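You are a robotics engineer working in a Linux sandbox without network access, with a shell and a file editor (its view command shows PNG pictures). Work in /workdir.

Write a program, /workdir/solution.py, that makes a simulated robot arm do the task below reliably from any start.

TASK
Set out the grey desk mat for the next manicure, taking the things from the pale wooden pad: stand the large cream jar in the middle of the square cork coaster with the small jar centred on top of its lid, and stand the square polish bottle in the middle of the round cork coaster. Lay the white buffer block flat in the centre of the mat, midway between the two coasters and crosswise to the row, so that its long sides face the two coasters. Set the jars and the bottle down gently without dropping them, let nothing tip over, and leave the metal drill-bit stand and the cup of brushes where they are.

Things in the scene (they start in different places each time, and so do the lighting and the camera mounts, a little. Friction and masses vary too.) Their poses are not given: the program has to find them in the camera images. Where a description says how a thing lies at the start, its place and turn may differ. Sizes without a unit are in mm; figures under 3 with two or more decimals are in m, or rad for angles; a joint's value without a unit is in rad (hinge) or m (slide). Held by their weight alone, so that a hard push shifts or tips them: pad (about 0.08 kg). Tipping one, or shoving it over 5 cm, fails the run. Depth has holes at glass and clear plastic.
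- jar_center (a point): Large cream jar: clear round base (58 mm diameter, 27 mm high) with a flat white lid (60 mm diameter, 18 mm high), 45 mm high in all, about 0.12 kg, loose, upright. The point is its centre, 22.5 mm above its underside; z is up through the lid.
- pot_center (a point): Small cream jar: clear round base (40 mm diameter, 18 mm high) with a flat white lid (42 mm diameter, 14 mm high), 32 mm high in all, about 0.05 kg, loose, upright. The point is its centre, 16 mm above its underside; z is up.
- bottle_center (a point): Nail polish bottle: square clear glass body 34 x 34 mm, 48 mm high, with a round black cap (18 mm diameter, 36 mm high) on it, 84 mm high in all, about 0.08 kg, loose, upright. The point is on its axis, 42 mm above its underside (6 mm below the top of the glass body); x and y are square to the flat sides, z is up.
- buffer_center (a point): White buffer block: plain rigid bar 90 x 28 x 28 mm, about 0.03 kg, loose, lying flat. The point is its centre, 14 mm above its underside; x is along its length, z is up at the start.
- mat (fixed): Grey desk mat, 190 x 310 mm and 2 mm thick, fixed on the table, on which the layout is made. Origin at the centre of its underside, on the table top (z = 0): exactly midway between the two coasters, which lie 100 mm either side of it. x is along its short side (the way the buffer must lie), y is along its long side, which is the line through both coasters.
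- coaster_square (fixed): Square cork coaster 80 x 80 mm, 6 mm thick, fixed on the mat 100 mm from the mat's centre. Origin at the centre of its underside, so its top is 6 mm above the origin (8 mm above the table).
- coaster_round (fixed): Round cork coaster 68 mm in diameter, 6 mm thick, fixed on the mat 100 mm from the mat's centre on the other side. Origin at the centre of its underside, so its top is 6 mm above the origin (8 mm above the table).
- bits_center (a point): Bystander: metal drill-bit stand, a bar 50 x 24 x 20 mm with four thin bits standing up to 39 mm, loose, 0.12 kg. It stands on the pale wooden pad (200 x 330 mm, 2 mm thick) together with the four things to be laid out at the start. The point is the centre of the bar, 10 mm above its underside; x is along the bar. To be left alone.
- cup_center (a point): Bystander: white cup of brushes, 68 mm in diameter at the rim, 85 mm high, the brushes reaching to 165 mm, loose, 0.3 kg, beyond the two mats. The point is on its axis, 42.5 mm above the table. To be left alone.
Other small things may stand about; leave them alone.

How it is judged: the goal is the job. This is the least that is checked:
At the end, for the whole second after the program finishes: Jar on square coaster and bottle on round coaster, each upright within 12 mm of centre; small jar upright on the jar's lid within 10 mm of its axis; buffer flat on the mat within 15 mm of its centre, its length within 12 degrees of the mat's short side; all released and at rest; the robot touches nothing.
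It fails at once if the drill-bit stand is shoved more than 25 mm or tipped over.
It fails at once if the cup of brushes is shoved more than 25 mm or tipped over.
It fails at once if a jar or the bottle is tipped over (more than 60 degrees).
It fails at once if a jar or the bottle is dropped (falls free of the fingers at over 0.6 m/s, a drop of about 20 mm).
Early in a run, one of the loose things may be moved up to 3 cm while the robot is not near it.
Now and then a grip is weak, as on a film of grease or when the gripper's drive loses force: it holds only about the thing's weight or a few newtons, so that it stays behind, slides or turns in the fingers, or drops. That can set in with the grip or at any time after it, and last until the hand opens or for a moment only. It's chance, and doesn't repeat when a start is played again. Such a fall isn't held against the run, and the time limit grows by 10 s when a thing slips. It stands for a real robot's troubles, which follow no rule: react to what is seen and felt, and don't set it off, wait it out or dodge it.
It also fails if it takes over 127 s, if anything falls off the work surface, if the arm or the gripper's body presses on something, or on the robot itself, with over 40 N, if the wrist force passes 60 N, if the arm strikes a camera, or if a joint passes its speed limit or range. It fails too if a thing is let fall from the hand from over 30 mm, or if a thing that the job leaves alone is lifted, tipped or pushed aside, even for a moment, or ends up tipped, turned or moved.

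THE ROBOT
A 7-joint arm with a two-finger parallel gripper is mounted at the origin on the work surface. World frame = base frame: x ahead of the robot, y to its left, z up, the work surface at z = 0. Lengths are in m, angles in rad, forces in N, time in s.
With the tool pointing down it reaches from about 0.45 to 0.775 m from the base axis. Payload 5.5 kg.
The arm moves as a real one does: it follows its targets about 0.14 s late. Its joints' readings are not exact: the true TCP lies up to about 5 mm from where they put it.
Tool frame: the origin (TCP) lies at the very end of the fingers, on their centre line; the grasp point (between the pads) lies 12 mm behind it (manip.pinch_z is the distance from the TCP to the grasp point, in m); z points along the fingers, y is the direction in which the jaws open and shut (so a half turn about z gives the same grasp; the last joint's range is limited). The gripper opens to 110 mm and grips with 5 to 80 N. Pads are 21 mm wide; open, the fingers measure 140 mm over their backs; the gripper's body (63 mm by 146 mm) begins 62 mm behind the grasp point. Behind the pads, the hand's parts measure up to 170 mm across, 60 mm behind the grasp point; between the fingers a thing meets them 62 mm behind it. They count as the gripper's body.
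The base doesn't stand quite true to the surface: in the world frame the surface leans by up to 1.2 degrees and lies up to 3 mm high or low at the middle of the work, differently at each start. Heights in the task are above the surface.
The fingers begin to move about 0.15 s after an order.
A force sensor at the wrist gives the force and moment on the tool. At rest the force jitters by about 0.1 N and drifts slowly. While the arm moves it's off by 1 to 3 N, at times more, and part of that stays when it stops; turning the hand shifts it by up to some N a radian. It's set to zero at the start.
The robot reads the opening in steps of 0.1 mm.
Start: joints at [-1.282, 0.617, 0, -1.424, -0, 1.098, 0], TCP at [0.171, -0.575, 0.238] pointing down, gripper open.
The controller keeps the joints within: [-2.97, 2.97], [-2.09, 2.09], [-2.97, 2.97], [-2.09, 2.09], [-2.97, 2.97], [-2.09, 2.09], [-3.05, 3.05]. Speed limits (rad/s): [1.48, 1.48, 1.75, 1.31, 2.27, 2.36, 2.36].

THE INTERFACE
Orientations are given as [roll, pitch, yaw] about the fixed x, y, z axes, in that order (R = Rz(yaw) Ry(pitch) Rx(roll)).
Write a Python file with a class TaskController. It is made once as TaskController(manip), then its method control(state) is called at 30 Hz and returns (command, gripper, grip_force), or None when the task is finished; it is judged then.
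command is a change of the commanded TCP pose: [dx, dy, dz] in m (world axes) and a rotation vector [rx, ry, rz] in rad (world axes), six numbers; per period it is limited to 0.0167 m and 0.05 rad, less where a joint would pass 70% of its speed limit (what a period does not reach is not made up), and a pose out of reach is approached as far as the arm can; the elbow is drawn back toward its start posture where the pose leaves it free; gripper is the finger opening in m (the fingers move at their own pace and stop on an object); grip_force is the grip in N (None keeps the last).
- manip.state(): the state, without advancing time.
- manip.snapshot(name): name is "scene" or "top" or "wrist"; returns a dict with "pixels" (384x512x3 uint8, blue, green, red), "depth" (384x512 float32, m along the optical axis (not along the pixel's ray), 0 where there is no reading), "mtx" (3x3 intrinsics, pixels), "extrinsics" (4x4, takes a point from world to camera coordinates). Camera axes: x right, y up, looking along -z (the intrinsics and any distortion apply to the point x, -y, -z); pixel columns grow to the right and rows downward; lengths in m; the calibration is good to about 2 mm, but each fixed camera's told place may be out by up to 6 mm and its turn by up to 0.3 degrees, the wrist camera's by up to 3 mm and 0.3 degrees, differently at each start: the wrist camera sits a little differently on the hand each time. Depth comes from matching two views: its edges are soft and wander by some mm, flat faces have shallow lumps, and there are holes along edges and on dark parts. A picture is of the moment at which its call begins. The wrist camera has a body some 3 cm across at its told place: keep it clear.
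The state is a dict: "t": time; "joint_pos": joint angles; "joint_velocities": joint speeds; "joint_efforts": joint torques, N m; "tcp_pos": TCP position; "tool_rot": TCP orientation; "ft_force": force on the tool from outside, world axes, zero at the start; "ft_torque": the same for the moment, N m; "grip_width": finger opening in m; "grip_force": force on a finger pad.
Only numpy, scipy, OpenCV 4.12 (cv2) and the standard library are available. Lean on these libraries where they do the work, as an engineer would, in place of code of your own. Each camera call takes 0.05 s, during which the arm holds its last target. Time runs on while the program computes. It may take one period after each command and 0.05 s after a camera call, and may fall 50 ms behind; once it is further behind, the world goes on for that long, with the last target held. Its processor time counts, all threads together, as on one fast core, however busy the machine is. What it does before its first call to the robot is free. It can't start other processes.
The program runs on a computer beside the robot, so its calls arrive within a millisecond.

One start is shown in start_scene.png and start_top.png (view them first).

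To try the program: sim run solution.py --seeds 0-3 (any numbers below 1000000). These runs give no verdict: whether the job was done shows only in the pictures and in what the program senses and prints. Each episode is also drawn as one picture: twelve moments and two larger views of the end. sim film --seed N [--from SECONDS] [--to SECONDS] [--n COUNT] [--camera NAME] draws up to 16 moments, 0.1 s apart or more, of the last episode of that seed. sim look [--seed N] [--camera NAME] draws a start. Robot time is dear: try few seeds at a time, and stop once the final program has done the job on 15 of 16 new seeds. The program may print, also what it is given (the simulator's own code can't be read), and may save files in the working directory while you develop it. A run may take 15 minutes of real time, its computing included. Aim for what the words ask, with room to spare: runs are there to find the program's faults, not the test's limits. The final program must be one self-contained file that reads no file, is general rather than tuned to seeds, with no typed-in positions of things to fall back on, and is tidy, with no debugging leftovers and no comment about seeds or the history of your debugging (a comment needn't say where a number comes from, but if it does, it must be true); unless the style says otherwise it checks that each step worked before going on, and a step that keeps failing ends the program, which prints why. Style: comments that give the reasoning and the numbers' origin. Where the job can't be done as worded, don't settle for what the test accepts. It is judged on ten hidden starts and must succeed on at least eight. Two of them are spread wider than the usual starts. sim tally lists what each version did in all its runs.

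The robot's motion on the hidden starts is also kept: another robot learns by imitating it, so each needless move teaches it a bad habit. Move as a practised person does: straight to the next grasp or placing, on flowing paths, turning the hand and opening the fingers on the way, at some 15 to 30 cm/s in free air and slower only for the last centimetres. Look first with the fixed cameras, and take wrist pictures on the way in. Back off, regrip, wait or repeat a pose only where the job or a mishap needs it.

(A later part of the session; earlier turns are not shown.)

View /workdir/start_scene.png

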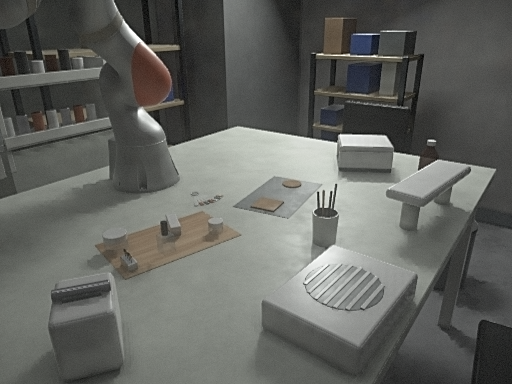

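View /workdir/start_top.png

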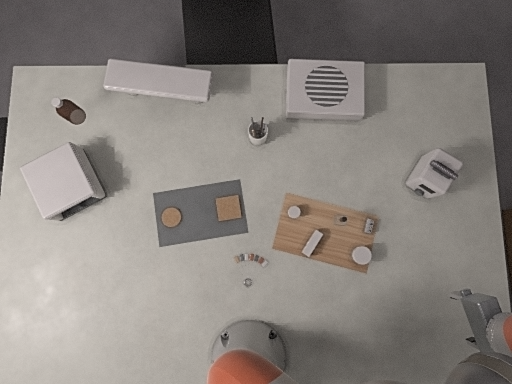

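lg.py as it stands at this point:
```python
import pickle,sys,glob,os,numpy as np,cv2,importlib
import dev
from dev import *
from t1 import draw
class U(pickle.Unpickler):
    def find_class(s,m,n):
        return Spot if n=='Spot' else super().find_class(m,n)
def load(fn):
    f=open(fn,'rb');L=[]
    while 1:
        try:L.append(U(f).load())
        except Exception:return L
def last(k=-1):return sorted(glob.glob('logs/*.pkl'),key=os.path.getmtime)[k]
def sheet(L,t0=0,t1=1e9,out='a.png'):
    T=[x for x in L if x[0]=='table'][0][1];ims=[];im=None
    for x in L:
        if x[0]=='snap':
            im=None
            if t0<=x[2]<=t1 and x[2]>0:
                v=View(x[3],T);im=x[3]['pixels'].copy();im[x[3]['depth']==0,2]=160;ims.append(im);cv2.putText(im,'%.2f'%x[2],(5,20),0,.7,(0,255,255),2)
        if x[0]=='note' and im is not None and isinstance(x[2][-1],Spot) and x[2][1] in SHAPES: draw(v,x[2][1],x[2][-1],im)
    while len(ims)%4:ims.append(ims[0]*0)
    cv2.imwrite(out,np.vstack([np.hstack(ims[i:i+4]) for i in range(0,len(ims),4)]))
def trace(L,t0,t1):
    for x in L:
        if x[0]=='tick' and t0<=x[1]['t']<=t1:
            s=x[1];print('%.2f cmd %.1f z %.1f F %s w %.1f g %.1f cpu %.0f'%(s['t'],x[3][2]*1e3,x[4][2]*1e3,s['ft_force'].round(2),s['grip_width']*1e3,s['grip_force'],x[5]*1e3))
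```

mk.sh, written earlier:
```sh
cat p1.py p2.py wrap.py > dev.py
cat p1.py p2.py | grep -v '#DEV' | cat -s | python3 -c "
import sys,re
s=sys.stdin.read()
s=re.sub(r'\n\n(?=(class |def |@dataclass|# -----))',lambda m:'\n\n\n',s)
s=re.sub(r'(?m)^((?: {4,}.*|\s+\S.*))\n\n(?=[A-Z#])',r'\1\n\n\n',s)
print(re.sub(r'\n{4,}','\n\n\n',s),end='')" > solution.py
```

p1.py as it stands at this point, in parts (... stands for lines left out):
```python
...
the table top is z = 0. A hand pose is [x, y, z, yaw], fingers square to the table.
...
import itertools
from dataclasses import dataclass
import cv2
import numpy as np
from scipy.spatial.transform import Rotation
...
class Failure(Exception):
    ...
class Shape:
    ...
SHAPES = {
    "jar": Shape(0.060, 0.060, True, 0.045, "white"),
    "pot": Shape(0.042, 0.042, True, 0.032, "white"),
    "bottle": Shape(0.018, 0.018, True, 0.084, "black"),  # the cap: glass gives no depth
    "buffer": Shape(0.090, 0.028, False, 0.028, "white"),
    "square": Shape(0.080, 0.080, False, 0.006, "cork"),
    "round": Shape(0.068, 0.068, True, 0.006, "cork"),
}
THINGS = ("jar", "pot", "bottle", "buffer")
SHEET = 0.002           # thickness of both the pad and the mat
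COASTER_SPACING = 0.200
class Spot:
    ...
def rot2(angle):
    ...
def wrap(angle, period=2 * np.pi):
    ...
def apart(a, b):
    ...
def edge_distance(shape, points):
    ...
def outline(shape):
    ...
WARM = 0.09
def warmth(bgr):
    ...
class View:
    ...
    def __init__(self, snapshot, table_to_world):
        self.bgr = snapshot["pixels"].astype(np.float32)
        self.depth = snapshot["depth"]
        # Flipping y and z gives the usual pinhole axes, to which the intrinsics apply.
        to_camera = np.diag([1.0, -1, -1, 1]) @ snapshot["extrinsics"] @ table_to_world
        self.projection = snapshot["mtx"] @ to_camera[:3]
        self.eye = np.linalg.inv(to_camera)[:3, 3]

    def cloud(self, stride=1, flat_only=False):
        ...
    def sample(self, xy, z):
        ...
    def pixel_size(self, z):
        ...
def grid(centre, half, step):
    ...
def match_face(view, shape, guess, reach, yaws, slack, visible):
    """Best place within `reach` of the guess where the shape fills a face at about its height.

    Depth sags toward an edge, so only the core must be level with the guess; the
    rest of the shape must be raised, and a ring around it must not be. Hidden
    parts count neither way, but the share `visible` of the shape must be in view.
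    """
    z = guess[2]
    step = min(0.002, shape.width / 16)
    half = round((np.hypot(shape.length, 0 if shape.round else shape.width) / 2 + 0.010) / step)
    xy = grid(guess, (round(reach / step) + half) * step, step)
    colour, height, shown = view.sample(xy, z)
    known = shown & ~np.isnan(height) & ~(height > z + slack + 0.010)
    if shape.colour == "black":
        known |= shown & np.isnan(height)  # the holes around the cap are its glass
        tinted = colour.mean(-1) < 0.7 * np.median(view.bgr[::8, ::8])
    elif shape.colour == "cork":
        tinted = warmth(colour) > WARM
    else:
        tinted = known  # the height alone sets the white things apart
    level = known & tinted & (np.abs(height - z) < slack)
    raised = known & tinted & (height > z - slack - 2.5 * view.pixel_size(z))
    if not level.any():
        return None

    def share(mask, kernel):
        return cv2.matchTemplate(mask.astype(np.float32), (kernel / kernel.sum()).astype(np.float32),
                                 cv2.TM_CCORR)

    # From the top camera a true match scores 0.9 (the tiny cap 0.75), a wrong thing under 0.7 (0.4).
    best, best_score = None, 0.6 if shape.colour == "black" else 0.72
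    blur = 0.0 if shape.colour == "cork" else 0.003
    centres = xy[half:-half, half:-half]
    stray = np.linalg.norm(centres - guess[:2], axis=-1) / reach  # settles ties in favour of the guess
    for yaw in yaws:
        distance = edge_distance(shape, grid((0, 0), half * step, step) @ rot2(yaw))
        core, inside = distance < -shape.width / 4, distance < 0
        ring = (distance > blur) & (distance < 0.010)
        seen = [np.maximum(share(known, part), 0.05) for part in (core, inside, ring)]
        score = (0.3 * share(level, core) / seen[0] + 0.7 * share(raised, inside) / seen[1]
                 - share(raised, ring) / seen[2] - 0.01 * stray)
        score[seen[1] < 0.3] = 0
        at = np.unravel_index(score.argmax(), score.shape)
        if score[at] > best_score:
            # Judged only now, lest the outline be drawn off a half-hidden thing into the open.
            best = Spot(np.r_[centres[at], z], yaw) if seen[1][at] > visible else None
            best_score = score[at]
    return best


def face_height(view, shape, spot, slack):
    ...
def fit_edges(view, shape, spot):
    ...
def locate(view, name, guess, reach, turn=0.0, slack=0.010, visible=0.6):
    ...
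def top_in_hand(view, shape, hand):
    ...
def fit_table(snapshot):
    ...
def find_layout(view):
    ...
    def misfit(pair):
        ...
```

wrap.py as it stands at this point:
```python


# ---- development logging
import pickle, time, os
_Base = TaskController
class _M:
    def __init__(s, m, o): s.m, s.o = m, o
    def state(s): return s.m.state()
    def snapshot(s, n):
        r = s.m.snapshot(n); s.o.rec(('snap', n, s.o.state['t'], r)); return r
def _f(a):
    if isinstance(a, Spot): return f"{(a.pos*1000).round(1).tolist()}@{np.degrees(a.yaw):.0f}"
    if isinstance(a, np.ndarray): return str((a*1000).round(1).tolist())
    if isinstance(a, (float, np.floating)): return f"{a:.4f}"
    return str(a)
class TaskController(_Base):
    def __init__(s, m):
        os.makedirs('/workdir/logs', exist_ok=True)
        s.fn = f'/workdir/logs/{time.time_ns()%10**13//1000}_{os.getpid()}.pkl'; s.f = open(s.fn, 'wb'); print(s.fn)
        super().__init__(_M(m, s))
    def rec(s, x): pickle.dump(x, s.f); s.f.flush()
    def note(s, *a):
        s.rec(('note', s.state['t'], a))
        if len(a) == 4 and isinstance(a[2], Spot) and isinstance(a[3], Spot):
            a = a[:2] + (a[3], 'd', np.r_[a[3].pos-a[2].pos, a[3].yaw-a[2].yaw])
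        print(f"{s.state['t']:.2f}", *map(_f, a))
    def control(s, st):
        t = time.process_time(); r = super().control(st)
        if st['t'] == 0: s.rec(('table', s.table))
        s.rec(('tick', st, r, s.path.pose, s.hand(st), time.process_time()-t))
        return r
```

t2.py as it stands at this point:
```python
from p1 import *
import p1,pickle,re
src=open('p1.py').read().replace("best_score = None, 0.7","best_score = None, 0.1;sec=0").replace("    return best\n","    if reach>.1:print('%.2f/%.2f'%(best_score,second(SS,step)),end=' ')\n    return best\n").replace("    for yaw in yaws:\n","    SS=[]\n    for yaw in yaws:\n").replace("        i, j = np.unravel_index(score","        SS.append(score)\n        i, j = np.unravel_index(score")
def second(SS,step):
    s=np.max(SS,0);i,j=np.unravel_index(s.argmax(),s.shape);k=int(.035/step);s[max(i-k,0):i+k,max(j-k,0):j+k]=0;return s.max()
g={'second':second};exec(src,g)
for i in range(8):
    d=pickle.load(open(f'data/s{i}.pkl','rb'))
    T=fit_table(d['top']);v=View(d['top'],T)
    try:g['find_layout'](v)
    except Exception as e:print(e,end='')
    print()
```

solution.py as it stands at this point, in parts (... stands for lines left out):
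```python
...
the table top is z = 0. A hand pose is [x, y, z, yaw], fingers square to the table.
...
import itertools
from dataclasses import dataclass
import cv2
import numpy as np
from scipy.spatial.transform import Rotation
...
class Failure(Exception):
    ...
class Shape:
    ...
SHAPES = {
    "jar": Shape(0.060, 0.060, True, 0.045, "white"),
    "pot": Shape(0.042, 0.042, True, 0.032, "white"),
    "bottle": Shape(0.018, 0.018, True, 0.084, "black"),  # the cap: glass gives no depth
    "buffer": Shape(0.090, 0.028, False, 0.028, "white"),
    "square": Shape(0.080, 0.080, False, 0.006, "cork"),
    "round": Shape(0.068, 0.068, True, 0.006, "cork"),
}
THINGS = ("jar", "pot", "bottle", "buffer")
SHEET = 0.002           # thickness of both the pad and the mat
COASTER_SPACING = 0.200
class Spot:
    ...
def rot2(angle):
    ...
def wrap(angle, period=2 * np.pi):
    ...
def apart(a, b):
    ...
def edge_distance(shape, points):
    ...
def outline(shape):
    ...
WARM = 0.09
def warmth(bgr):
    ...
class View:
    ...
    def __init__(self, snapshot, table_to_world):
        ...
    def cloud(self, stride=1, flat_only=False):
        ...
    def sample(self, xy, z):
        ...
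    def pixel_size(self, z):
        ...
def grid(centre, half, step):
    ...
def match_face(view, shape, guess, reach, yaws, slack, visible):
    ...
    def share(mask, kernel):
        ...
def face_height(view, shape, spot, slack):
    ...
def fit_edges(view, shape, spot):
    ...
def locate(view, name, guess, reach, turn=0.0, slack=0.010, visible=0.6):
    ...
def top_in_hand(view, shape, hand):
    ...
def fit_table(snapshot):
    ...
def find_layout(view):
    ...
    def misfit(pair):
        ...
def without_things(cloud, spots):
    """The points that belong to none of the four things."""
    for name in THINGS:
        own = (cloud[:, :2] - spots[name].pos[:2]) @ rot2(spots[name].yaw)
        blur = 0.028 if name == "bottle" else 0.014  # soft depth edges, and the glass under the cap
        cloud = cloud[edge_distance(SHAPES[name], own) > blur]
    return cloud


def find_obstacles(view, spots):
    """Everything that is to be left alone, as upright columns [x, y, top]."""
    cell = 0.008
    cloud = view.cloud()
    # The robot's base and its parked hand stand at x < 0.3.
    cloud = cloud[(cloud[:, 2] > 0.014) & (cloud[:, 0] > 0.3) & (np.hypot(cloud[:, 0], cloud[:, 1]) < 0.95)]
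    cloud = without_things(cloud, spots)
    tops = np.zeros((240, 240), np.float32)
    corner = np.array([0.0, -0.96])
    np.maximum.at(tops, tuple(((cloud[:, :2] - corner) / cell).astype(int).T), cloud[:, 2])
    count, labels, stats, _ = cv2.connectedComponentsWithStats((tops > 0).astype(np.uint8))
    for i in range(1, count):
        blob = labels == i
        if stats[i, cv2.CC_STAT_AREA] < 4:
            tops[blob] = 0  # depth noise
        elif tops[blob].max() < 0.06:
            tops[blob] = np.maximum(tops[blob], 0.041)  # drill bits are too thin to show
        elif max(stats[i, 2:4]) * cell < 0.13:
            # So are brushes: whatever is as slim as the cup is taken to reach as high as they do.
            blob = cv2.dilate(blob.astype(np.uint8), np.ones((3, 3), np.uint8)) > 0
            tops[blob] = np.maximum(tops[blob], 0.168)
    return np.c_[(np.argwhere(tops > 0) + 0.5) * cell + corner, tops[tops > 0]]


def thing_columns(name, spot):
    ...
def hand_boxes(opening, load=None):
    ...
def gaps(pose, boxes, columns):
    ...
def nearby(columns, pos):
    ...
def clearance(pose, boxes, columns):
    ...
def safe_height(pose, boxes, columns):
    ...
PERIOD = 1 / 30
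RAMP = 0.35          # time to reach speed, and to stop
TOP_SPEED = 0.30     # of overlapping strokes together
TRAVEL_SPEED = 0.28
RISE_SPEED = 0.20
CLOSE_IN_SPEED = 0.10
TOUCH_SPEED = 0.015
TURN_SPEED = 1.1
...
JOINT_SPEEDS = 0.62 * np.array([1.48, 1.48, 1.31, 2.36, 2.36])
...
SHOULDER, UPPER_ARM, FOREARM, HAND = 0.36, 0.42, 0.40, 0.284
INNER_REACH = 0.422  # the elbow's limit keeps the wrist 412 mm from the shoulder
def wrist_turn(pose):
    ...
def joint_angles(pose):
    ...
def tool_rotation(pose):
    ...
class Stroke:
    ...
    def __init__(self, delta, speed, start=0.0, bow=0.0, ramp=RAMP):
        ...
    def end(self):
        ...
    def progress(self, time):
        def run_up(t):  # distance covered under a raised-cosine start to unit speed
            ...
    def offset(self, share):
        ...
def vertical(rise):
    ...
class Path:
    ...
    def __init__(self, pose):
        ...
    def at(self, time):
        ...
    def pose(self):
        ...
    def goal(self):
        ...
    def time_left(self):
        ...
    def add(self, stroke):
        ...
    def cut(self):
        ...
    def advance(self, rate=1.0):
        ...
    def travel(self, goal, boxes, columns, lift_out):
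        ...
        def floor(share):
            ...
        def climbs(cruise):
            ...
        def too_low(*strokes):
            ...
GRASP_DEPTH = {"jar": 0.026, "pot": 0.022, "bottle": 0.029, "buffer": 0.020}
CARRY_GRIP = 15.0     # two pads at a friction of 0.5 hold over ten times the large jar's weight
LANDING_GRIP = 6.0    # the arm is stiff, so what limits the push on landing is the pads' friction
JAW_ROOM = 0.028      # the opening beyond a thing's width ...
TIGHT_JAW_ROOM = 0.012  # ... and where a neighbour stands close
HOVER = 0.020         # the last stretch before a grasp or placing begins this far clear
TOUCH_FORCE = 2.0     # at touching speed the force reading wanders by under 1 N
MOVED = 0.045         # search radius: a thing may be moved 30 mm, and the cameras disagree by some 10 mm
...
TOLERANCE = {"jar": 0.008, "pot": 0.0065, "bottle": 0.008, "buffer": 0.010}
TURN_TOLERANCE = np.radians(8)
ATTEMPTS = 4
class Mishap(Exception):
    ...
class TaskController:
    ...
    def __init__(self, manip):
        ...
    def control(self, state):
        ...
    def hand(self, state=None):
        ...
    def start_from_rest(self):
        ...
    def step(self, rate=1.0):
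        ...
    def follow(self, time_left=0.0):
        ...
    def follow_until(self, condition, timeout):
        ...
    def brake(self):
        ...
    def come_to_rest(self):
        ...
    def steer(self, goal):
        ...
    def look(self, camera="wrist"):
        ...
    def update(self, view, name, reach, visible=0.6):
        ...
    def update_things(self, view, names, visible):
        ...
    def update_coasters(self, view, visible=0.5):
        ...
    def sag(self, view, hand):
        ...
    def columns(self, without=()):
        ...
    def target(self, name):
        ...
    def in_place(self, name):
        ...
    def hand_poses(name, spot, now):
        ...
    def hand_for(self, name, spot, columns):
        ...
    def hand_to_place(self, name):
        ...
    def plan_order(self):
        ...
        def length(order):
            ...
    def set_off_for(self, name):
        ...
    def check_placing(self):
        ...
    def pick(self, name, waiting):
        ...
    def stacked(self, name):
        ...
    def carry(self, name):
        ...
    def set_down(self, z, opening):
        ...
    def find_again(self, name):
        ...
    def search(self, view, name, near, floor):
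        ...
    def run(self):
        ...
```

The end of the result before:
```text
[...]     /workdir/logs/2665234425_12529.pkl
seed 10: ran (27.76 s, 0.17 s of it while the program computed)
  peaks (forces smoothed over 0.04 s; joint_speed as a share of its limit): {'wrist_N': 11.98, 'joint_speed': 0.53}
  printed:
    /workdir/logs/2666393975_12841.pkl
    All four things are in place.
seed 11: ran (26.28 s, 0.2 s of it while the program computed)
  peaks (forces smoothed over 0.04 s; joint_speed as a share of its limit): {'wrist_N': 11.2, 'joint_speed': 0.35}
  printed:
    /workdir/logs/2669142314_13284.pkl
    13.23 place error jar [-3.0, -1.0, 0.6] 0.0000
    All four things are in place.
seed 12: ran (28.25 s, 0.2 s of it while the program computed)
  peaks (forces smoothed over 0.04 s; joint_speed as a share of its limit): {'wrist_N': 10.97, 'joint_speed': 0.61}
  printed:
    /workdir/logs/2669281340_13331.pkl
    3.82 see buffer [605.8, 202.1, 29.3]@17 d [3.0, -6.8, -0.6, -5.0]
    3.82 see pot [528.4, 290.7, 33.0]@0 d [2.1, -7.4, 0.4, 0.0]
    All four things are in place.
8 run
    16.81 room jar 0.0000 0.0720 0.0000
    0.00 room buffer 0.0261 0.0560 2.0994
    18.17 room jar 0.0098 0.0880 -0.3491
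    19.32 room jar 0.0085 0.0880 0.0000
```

```bash
cd /workdir; sed -n '/^seed 8:/,/^seed 9:/p' out.txt; grep -B8 -A3 "19.32 room" out.txt; python3 -c "
from lg import *
L=load('logs/2665234425_12529.pkl');s=[x for x in L if x[0]=='snap'][0][3];pickle.dump({'top':s},open('data/s8.pkl','wb'))
T=fit_table(s);v=View(s,T)
try:find_layout(v)
except Exception as e:print(e)
L=load('logs/2654883620_10101.pkl');s2=[x for x in L if x[0]=='snap'][0][3]
cv2.imwrite('b.png',cv2.resize(np.hstack([s['pixels'],s2['pixels']]),None,fx=1.9,fy=1.9));sheet(L,8,30)"
```

View /workdir/b.png

View /workdir/a.png

```text
seed 8: ran (18.11 s, 0.21 s of it while the program computed)
  peaks (forces smoothed over 0.04 s; joint_speed as a share of its limit): {'wrist_N': 11.02, 'joint_speed': 0.52}
  printed:
    /workdir/logs/2654883620_10101.pkl
    0.00 room buffer 0.0357 0.0560 0.6682
    2.59 see buffer [585.4, -195.9, 23.9]@-35 d [0.3, 0.3, 0.5, -0.1]
    2.59 see bottle [574.4, -358.3, 77.8]@0 None
    2.59 see jar [490.2, -275.1, 41.7]@0 d [0.8, 2.4, 1.3, -0.0]
    2.59 see pot [492.0, -433.8, 28.9]@0 None
    2.59 room buffer 0.0345 0.0560 -0.0001
    3.74 gripped 0.0280 14.9967 [-0.0, 0.0, 0.1, 0.0]
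    3.74 room buffer 0.0299 0.0560 0.7854
    4.11 top buffer 0.0205 0.0200
    5.66 top buffer 0.0205 0.0200
    5.66 see square [455.3, 261.9, 3.8]@10 None
    5.66 see round [488.1, 67.4, 3.3]@90 d [-1.2, 1.3, 2.7, 0.0]
    5.66 room buffer 0.0284 0.0560 0.0000
    6.88 touch 12.2274 -0.0025 -0.0039
    7.04 room bottle 0.0524 0.0460 0.0000
    7.47 see square [454.8, 261.5, 2.5]@10 d [0.6, -1.7, -3.9, -0.3]
    7.47 see round [488.2, 65.4, 3.6]@90 d [0.2, -2.0, 0.4, 0.0]
    7.47 see buffer [469.9, 165.4, 25.1]@190 d [-1.2, 0.0, -1.8, -1.8]
    7.47 place error buffer [-1.6, 1.9, -0.0] 0.0408
    9.53 see bottle [575.8, -358.0, 79.8]@-0 d [0.8, -1.0, 2.0, -0.0]
    9.53 see jar [490.2, -275.1, 41.7]@0 None
    9.53 see pot [490.4, -432.9, 28.8]@0 d [-2.3, -0.5, -0.1, 0.0]
    9.53 room bottle 0.0540 0.0460 0.0000
    10.68 gripped 0.0177 14.9633 [-0.0, 0.0, 0.1, 0.0]
    10.68 room bottle 0.0599 0.0460 0.0000
    11.04 top bottle 0.0292 0.0290
    12.66 top bottle 0.0292 0.0290
    12.66 see square [454.8, 261.5, 2.5]@10 None
    12.66 see round [487.9, 66.8, 2.3]@90 d [-0.4, 1.4, -1.3, 0.0]
    12.66 room bottle 0.0580 0.0460 0.0000
    13.71 touch 11.9378 -0.0000 -0.0020
    13.88 room jar 0.0768 0.0880 0.0000
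    14.44 see square [454.4, 262.9, 1.2]@10 None
    14.44 see round [487.9, 66.8, 2.3]@90 None
    14.44 see bottle [488.5, 66.8, 86.5]@190 d [0.6, -0.0, 0.2, 0.0]
    14.44 place error bottle [0.6, -0.0, 0.2] 0.0000
    15.66 see jar [487.6, -276.1, 41.3]@0 d [-2.6, -1.0, -0.4, 0.0]
    15.66 see pot [490.4, -432.9, 28.8]@0 None
    15.66 room jar 0.0759 0.0880 0.0000
    16.81 gripped 0.0597 14.9987 [-0.0, 0.0, 0.1, 0.0]
    16.81 room jar 0.0000 0.0720 0.0000
    Stopped at 16.8 s: there is no room for the hand around the jar.
seed 9: stopped at 0.05 s: the program stopped with an error, or used up its computing time (0.05 s)
    17.02 see pot [528.4, 290.7, 33.0]@0 None
    17.02 room jar 0.0563 0.0880 0.0000
    18.17 gripped 0.0597 14.9899 [-0.0, 0.0, 0.1, 0.0]
    18.17 room jar 0.0098 0.0880 -0.3491
    18.53 top jar 0.0266 0.0260
    19.32 top jar 0.0266 0.0260
    19.32 see square [485.9, -19.7, 8.7]@78 d [0.3, -2.1, 0.3, -1.9]
    19.32 see round [446.6, -213.8, 9.0]@90 None
    19.32 room jar 0.0085 0.0880 0.0000
    20.40 touch 11.4721 -0.0006 -0.0025
    20.57 room pot 1.0000 0.0700 0.0000
    21.07 see square [485.9, -19.7, 8.7]@78 None
the top camera does not show: square
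```

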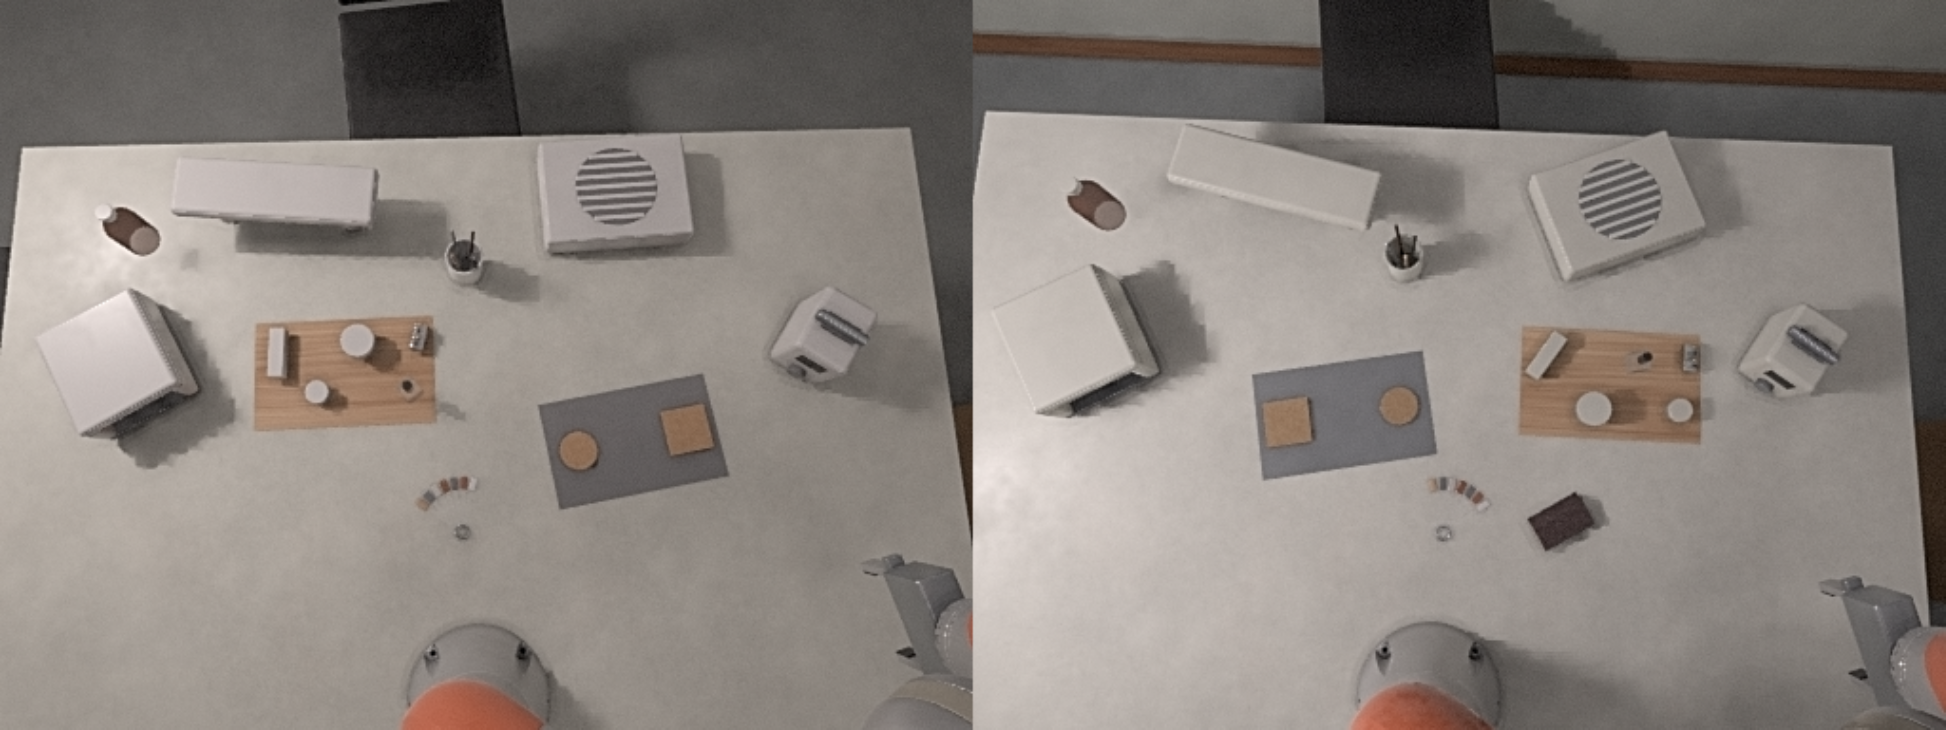

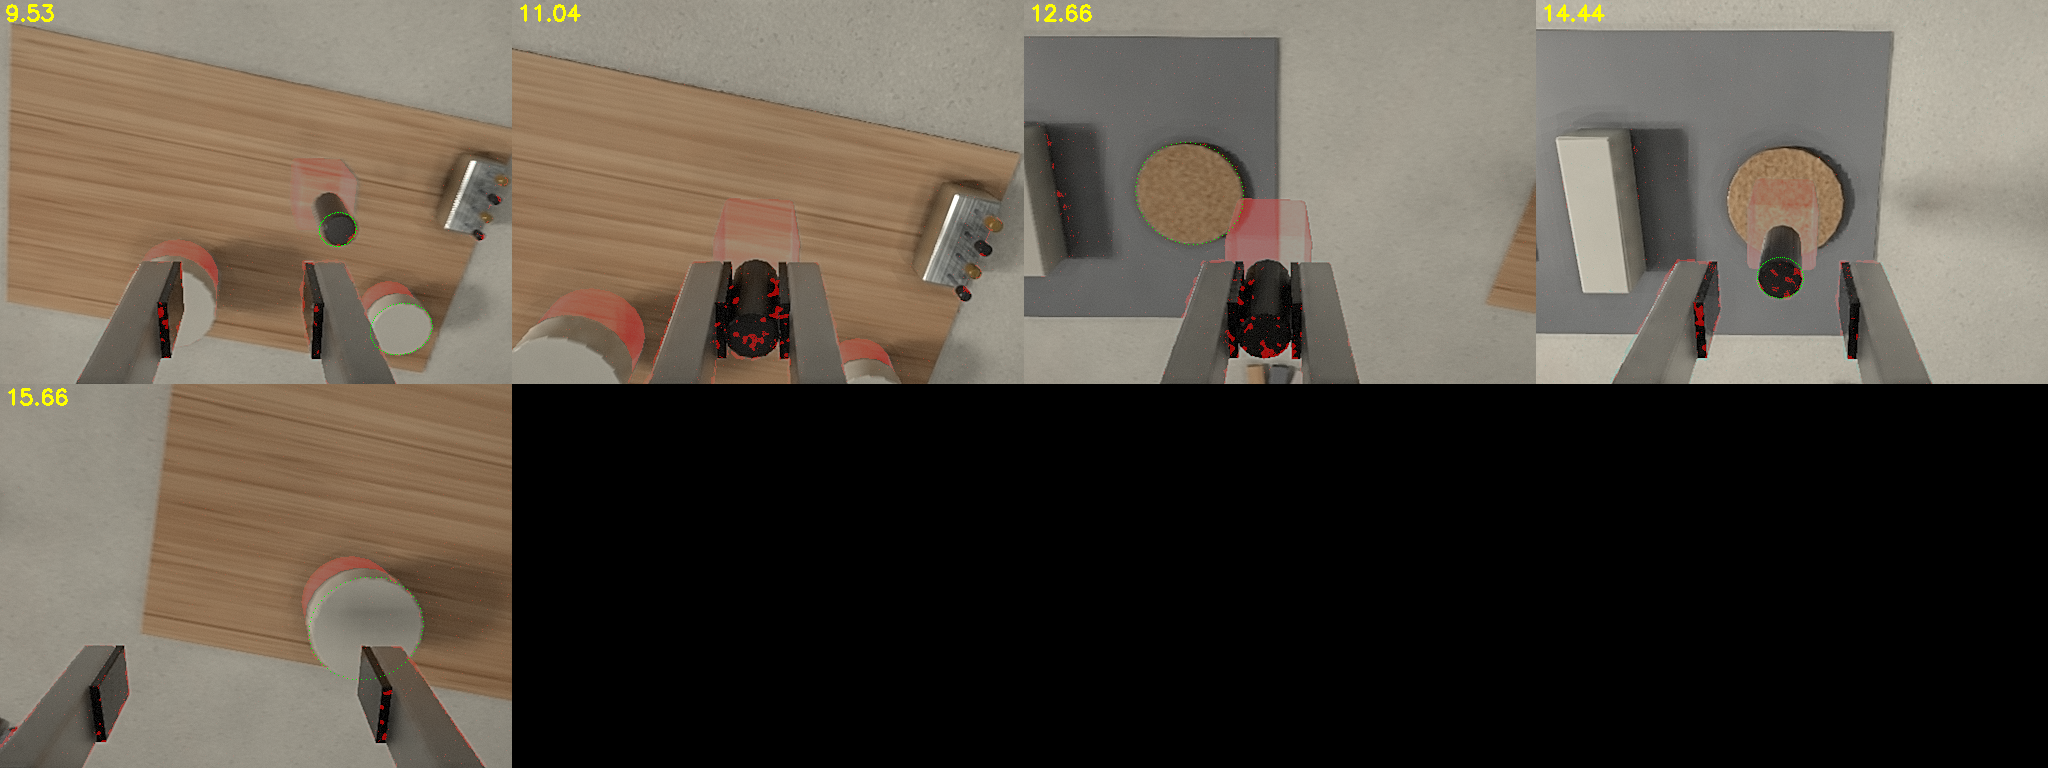

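```bash
cd /workdir; python3 -c "
from lg import *
s=pickle.load(open('data/s8.pkl','rb'))['top'];T=fit_table(s);v=View(s,T)
import dev
o=dev.locate
def l(v,n,g,*a):
    r=o(v,n,g,*a);print(n,g,r)
    if n=='square':
        c,h,_=v.sample(grid(g.pos,.06,.008),g.pos[2]);print((warmth(c)*100).astype(int));print(np.nan_to_num(h*1000).astype(int))
    return r
dev.locate=l
try:find_layout(v)
except Exception as e:print(e)
dev.locate=o
ims=[]
for fn in sorted(glob.glob('logs/*.pkl'),key=os.path.getmtime):
  L=load(fn);s=L[0][3];T=fit_table(s);v=View(s,T)
  try:S=find_layout(v)
  except: continue
  O=find_obstacles(v,S)
  print(fn,[(n,int((np.hypot(*(O[:,:2]-S[n].pos[:2]).T)<.05).sum())) for n in ('square','round')])
  im=s['pixels'].copy();q=np.c_[O[:,:2],O[:,2]*0,np.ones(len(O))]@v.projection.T
  for (u,w),h in zip(q[:,:2]/q[:,2:],O[:,2]):cv2.circle(im,(int(u),int(w)),0,(0,0,255) if h>.16 else (0,255,0) if h>.05 else (255,0,0),-1)
  ims.append(im[60:330])
cv2.imwrite('a.png',np.vstack([np.hstack(ims[i:i+3]) for i in range(0,12,3)]))
"
```

View /workdir/a.png

```text
round Spot(pos=array([ 0.419 , -0.1875,  0.008 ]), yaw=np.float64(1.5707963267948966)) Spot(pos=array([ 0.41940995, -0.18566246,  0.00759275]), yaw=np.float64(1.5707963267948966))
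square Spot(pos=array([ 0.45218208, -0.38593355,  0.008     ]), yaw=np.float64(0.15264973052225186)) None
[[ 2  2  1  1  1  1  1  1  1  1  1  1  1  1  1  1  1]
 [ 2  2  1  1  1  1  1  1  1  2  1  2  2  2  1  1  1]
 [ 2  2  1  1  2  2  3  3  4  5  7  9  8  4  2  2  1]
 [ 2  3  3  4  7 13 14 14 11 11 11 12 10  8  2  2  1]
 [ 2  3  5  9 11 12 13 14 15 15 16 16 13 11  3  1  1]
 [ 3  3  7 11 15 16 16 16 16 16 17 16 15 10  4  1  1]
 [ 3  3  6 12 15 16 16 17 16 16 16 16 14 11  4  1  1]
 [ 3  2  5 11 15 17 17 17 16 16 16 17 15 11  6  2  1]
 [ 3  2  5 11 14 16 17 16 16 16 16 16 15 11  7  2  1]
 [ 3  3  4 11 13 17 16 16 16 16 17 16 16 12  9  2  1]
 [ 3  3  4  9 12 16 17 16 16 16 17 16 16 13 10  3  1]
 [ 3  3  3  7 12 16 16 16 16 17 16 15 15 13 10  3  2]
 [ 3  3  3  6 12 15 15 15 15 14 13 12 11 10  7  3  2]
 [ 3  3  3  5  9 11 12 11 11 10 10  8  6  5  3  2  1]
 [ 3  3  3  4  5  7  7  5  4  3  3  2  2  2  1  1  1]
 [ 3  3  3  3  2  2  2  2  2  1  1  1  1  1  1  1  1]
 [ 3  3  3  3  2  2  1  1  1  1  1  1  1  1  1  1  1]]
[[ 2  9 -1  4  2 -4 -1  0  0  2  2  3  1  0  1  0  3]
 [ 0  0  4  1  1 -3 -5 -1  4  0 -1  0  0  0 -1  5  0]
 [-2  2 -1  2  1  2  2  0  1  1  1  6  5 -3 -1  1  0]
 [ 1  0  5  2  1  4  3  5  5  0  7  6  1 -2  5  1  3]
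 [ 0  0  1  8  6  7  7  8  3  3  5  6 11  6  1  1  2]
 [ 3  0  3  9  7  6  8  8  6  4  7  5  4  3 -2 -3  3]
 [-3  1  3  8  9 11  8  7  8  6  6  8  8  1 -3  0 -5]
 [ 4  3  4 -1  5  8  9 11  2  7  8  9  5  5  3 -3  0]
 [ 8  0  1  0  9  9 10  6  8  5  6  4  6  5  0 -1  5]
 [-1  8  5  4  5  8  8  9  9 10  3  6  4  6 -2 -3 -1]
 [ 4  5  0  1  2 12  4  6  6  9  9  8  7  4  2 -2 -4]
 [ 0  5  2  0  0  8  4  8  8 11 12  8 13  6  2 -1 -1]
 [ 0  0  0  1  2  3  1  7  7  8  4 10  5  5  2 -3 -3]
 [-1  5  0  5  0  1  6  0  2  4  8  4  3  1  0  0  0]
 [-1 -2  4 -2 -3  1 -1  0 -2  2  2  4  1 -2  0 -1  0]
 [ 2  0  3  6  0  2  2  0  0 -1  0  3  0  1  0  0  5]
 [ 5  0 -2  0  1  4 -1  0  0  0  3  0 -1  2  0  5  2]]
jar Spot(pos=array([0.57387435, 0.23741315, 0.047     ]), yaw=0.0) Spot(pos=array([0.62440638, 0.20701515, 0.04662605]), yaw=np.float64(4.97776007923305e-18))
pot Spot(pos=array([0.57387435, 0.23741315, 0.034     ]), yaw=0.0) Spot(pos=array([0.53503454, 0.28013951, 0.03509851]), yaw=np.float64(-2.6656543829133215e-17))
bottle Spot(pos=array([0.57387435, 0.23741315, 0.086     ]), yaw=0.0) Spot(pos=array([0.53319714, 0.11197989, 0.08487865]), yaw=np.float64(-6.020074033374367e-17))
buffer Spot(pos=array([0.57387435, 0.23741315, 0.03      ]), yaw=0.0) Spot(pos=array([0.60910278, 0.3574593 , 0.02884622]), yaw=np.float64(0.0004731374141528147))
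the top camera does not show: square
logs/2356865002_2215.pkl [('square', 0), ('round', 0)]
logs/2581587625_3792.pkl [('square', 0), ('round', 0)]
logs/2581618017_3790.pkl [('square', 0), ('round', 0)]
logs/2581640732_3789.pkl [('square', 0), ('round', 0)]
logs/2581598709_3791.pkl [('square', 0), ('round', 0)]
logs/2654883620_10101.pkl [('square', 16), ('round', 0)]
logs/2654837546_10098.pkl [('square', 0), ('round', 10)]
logs/2654813853_10100.pkl [('square', 0), ('round', 0)]
logs/2654761342_10097.pkl [('square', 0), ('round', 0)]
logs/2666393975_12841.pkl [('square', 0), ('round', 0)]
logs/2669281340_13331.pkl [('square', 5), ('round', 0)]
logs/2669142314_13284.pkl [('square', 0), ('round', 0)]
```

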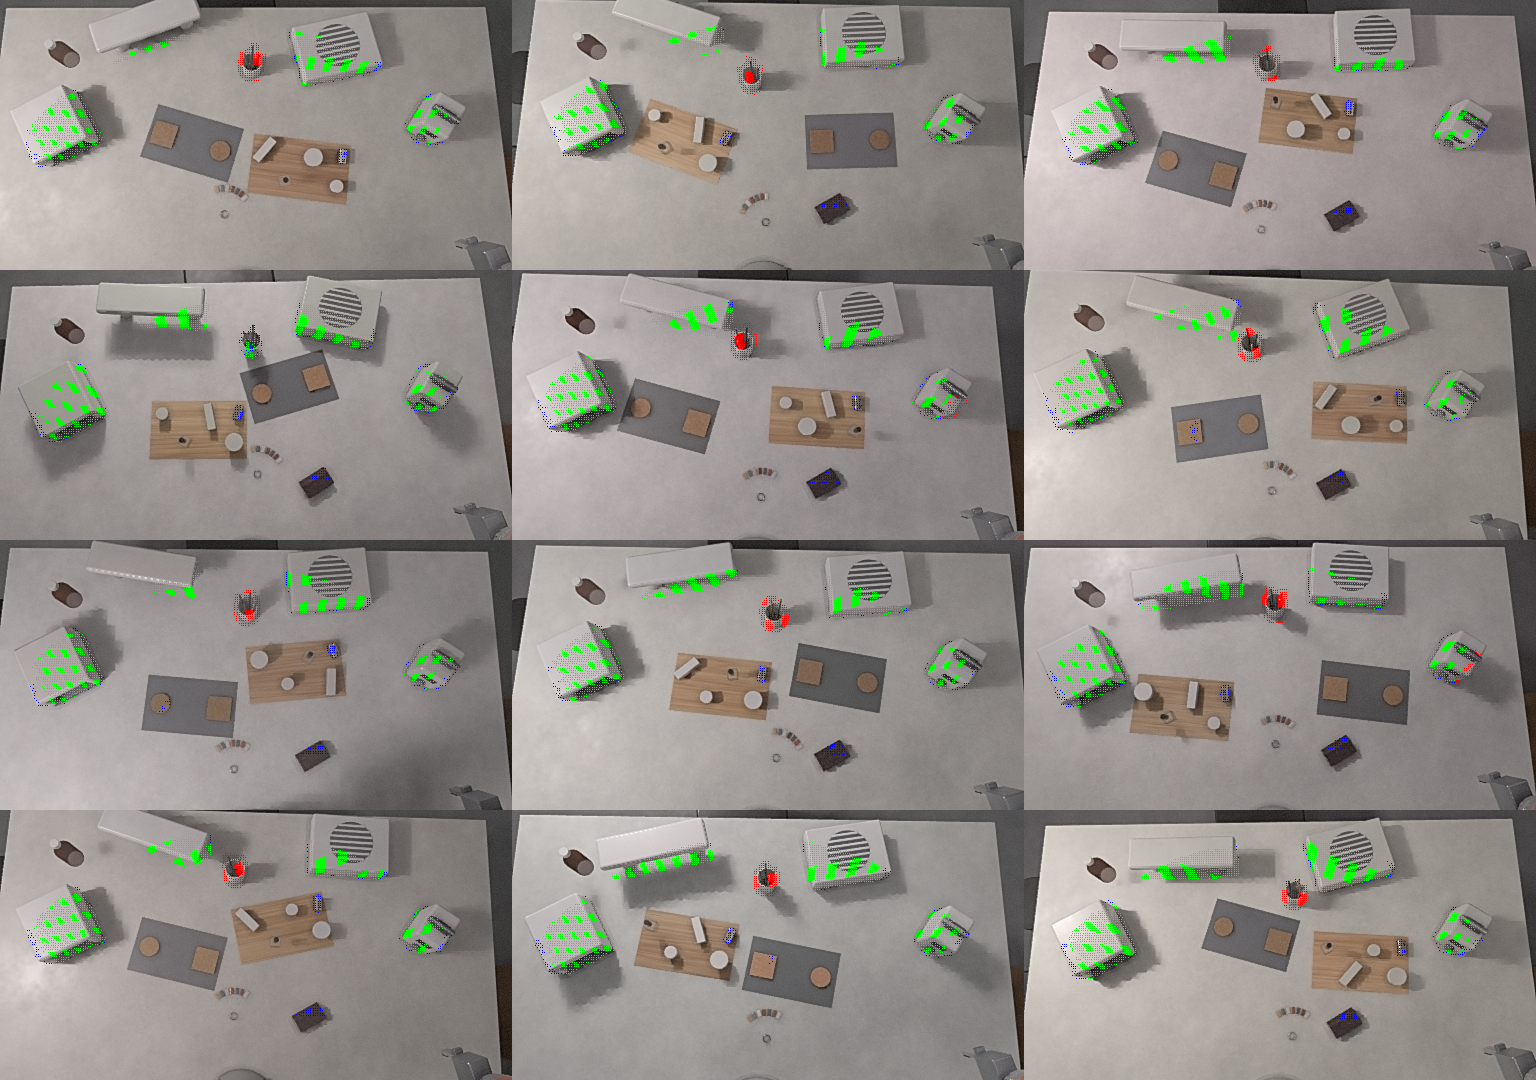

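```bash
cd /workdir; python3 - <<'E'
def rep(s,a,b):
    assert s.count(a)==1,a
    return s.replace(a,b)
s=open('p1.py').read()
s=rep(s,'''        self.depth = snapshot["depth"]
''','''        self.depth = cv2.medianBlur(snapshot["depth"], 3)  # single readings scatter by up to 3 mm
''')
s=rep(s,'blur = 0.0 if shape.colour == "cork" else 0.003','blur = view.pixel_size(z) if shape.colour == "cork" else 0.003  # of colour edges, and of depth edges')
open('p1.py','w').write(s)
s=open('p2.py').read()
a=s.index("    count, labels, stats, _ = cv2.connectedComponentsWithStats((tops");b=s.index("    return np.c_[(np.argwhere")
s=s[:a]+'''
    def morph(mask, operation, cells):
        disc = cv2.getStructuringElement(cv2.MORPH_ELLIPSE, (cells, cells))
        return cv2.morphologyEx(mask.astype(np.uint8), operation, disc) > 0

    _, labels, stats, _ = cv2.connectedComponentsWithStats((tops > 0).astype(np.uint8))
    tops[stats[labels, cv2.CC_STAT_AREA] < 4] = 0  # depth noise
    # Drill bits and brushes are too thin to show. So all that stands is taken to be as high as
    # the bits, and all that is tall but too slim for a 100 mm disc as high as the brushes.
    tops[tops > 0] = np.maximum(tops[tops > 0], 0.041)
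    bulky = morph(morph(tops > 0, cv2.MORPH_CLOSE, 3), cv2.MORPH_OPEN, 13)
    slim = morph((tops > 0.06) & ~morph(bulky, cv2.MORPH_DILATE, 11), cv2.MORPH_DILATE, 3)
    tops[slim] = np.maximum(tops[slim], 0.168)
'''+s[b:]
s=rep(s,'''belong to none of the four things."""
    for name in THINGS:''','''belong neither to the four things nor to the coasters."""
    for name in spots:''')
s=rep(s,'''        cloud = cloud[edge_distance(SHAPES[name], own) > blur]''','''        cloud = cloud[(edge_distance(SHAPES[name], own) > blur) | (cloud[:, 2] > spots[name].pos[2] + 0.025)]''')
open('p2.py','w').write(s)
s=open('wrap.py').read()
s=rep(s,"        s.rec(('tick'","        if hasattr(s,'path'): s.rec(('tick'")
open('wrap.py','w').write(s)
E
sh mk.sh; cat > t3.py <<'E'
from lg import *
src=open('p1.py').read().replace("    return best\n","    if slack>.0065:print('%.2f/%.2f'%(best_score,second(SS,step)),end=' ')\n    return best\n").replace("    for yaw in yaws:\n","    SS=[]\n    for yaw in yaws:\n").replace("        at = np.unr","        SS.append(score)\n        at = np.unr")
def second(SS,step):
    s=np.max(SS,0);i,j=np.unravel_index(s.argmax(),s.shape);k=int(.035/step);s[max(i-k,0):i+k,max(j-k,0):j+k]=0;return s.max()
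g={'second':second};exec(src,g)
ims=[];seen=set()
for fn in sorted(glob.glob('logs/*.pkl'),key=os.path.getmtime):
  s=U(open(fn,'rb')).load()[3];T=fit_table(s);v=View(s,T)
  if s['extrinsics'].tobytes() in seen: continue
  seen.add(s['extrinsics'].tobytes())
  try:S=g['find_layout'](v)
  except Exception as e: print(e);continue
  O=find_obstacles(v,S);print(fn)
  im=s['pixels'].copy();q=np.c_[O[:,:2],O[:,2]*0,np.ones(len(O))]@v.projection.T
  for (u,w),h in zip(q[:,:2]/q[:,2:],O[:,2]):cv2.circle(im,(int(u),int(w)),0,(0,0,255) if h>.16 else (0,255,0) if h>.05 else (255,0,0),-1)
  ims.append(im[60:330])
ims=ims[-12:]
cv2.imwrite('a.png',np.vstack([np.hstack(ims[i:i+3]) for i in range(0,12,3)]))
E
python3 t3.py
```

View /workdir/a.png

```text
0.96/0.00 0.95/0.00 0.96/0.25 0.94/0.53 0.95/0.00 0.93/0.43 logs/2356865002_2215.pkl
0.98/0.00 0.97/0.00 0.96/0.21 0.95/0.67 0.79/0.00 0.95/0.48 logs/2581587625_3792.pkl
0.97/0.00 0.98/0.00 0.96/0.40 0.93/0.71 0.89/0.54 0.94/0.60 logs/2581618017_3790.pkl
0.97/0.00 0.96/0.00 0.93/0.16 0.94/0.62 0.80/0.00 0.95/0.48 logs/2581640732_3789.pkl
0.99/0.00 0.97/0.00 0.97/0.16 0.94/0.70 0.85/0.00 0.92/0.50 logs/2581598709_3791.pkl
0.93/0.00 0.96/0.00 0.95/0.19 0.92/0.67 0.87/0.00 0.97/0.49 logs/2654883620_10101.pkl
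0.98/0.00 0.90/0.00 0.97/0.25 0.95/0.71 0.95/0.00 0.89/0.47 logs/2665234425_12529.pkl
0.86/0.00 0.90/0.00 0.95/0.30 0.96/0.61 0.92/0.05 0.96/0.48 logs/2654837546_10098.pkl
0.96/0.00 0.96/0.00 0.98/0.21 0.89/0.69 0.84/0.00 0.88/0.53 logs/2654813853_10100.pkl
1.00/0.00 0.96/0.00 0.94/0.16 0.88/0.60 0.90/0.00 0.94/0.48 logs/2654761342_10097.pkl
0.93/0.00 0.96/0.00 0.94/0.39 0.97/0.70 0.85/0.49 0.91/0.53 logs/2666393975_12841.pkl
1.00/0.00 0.98/0.00 0.95/0.13 0.95/0.69 0.72/0.00 0.93/0.45 logs/2669281340_13331.pkl
0.97/0.00 0.98/0.00 0.95/0.14 0.94/0.65 0.94/0.00 0.96/0.44 logs/2669142314_13284.pkl
```

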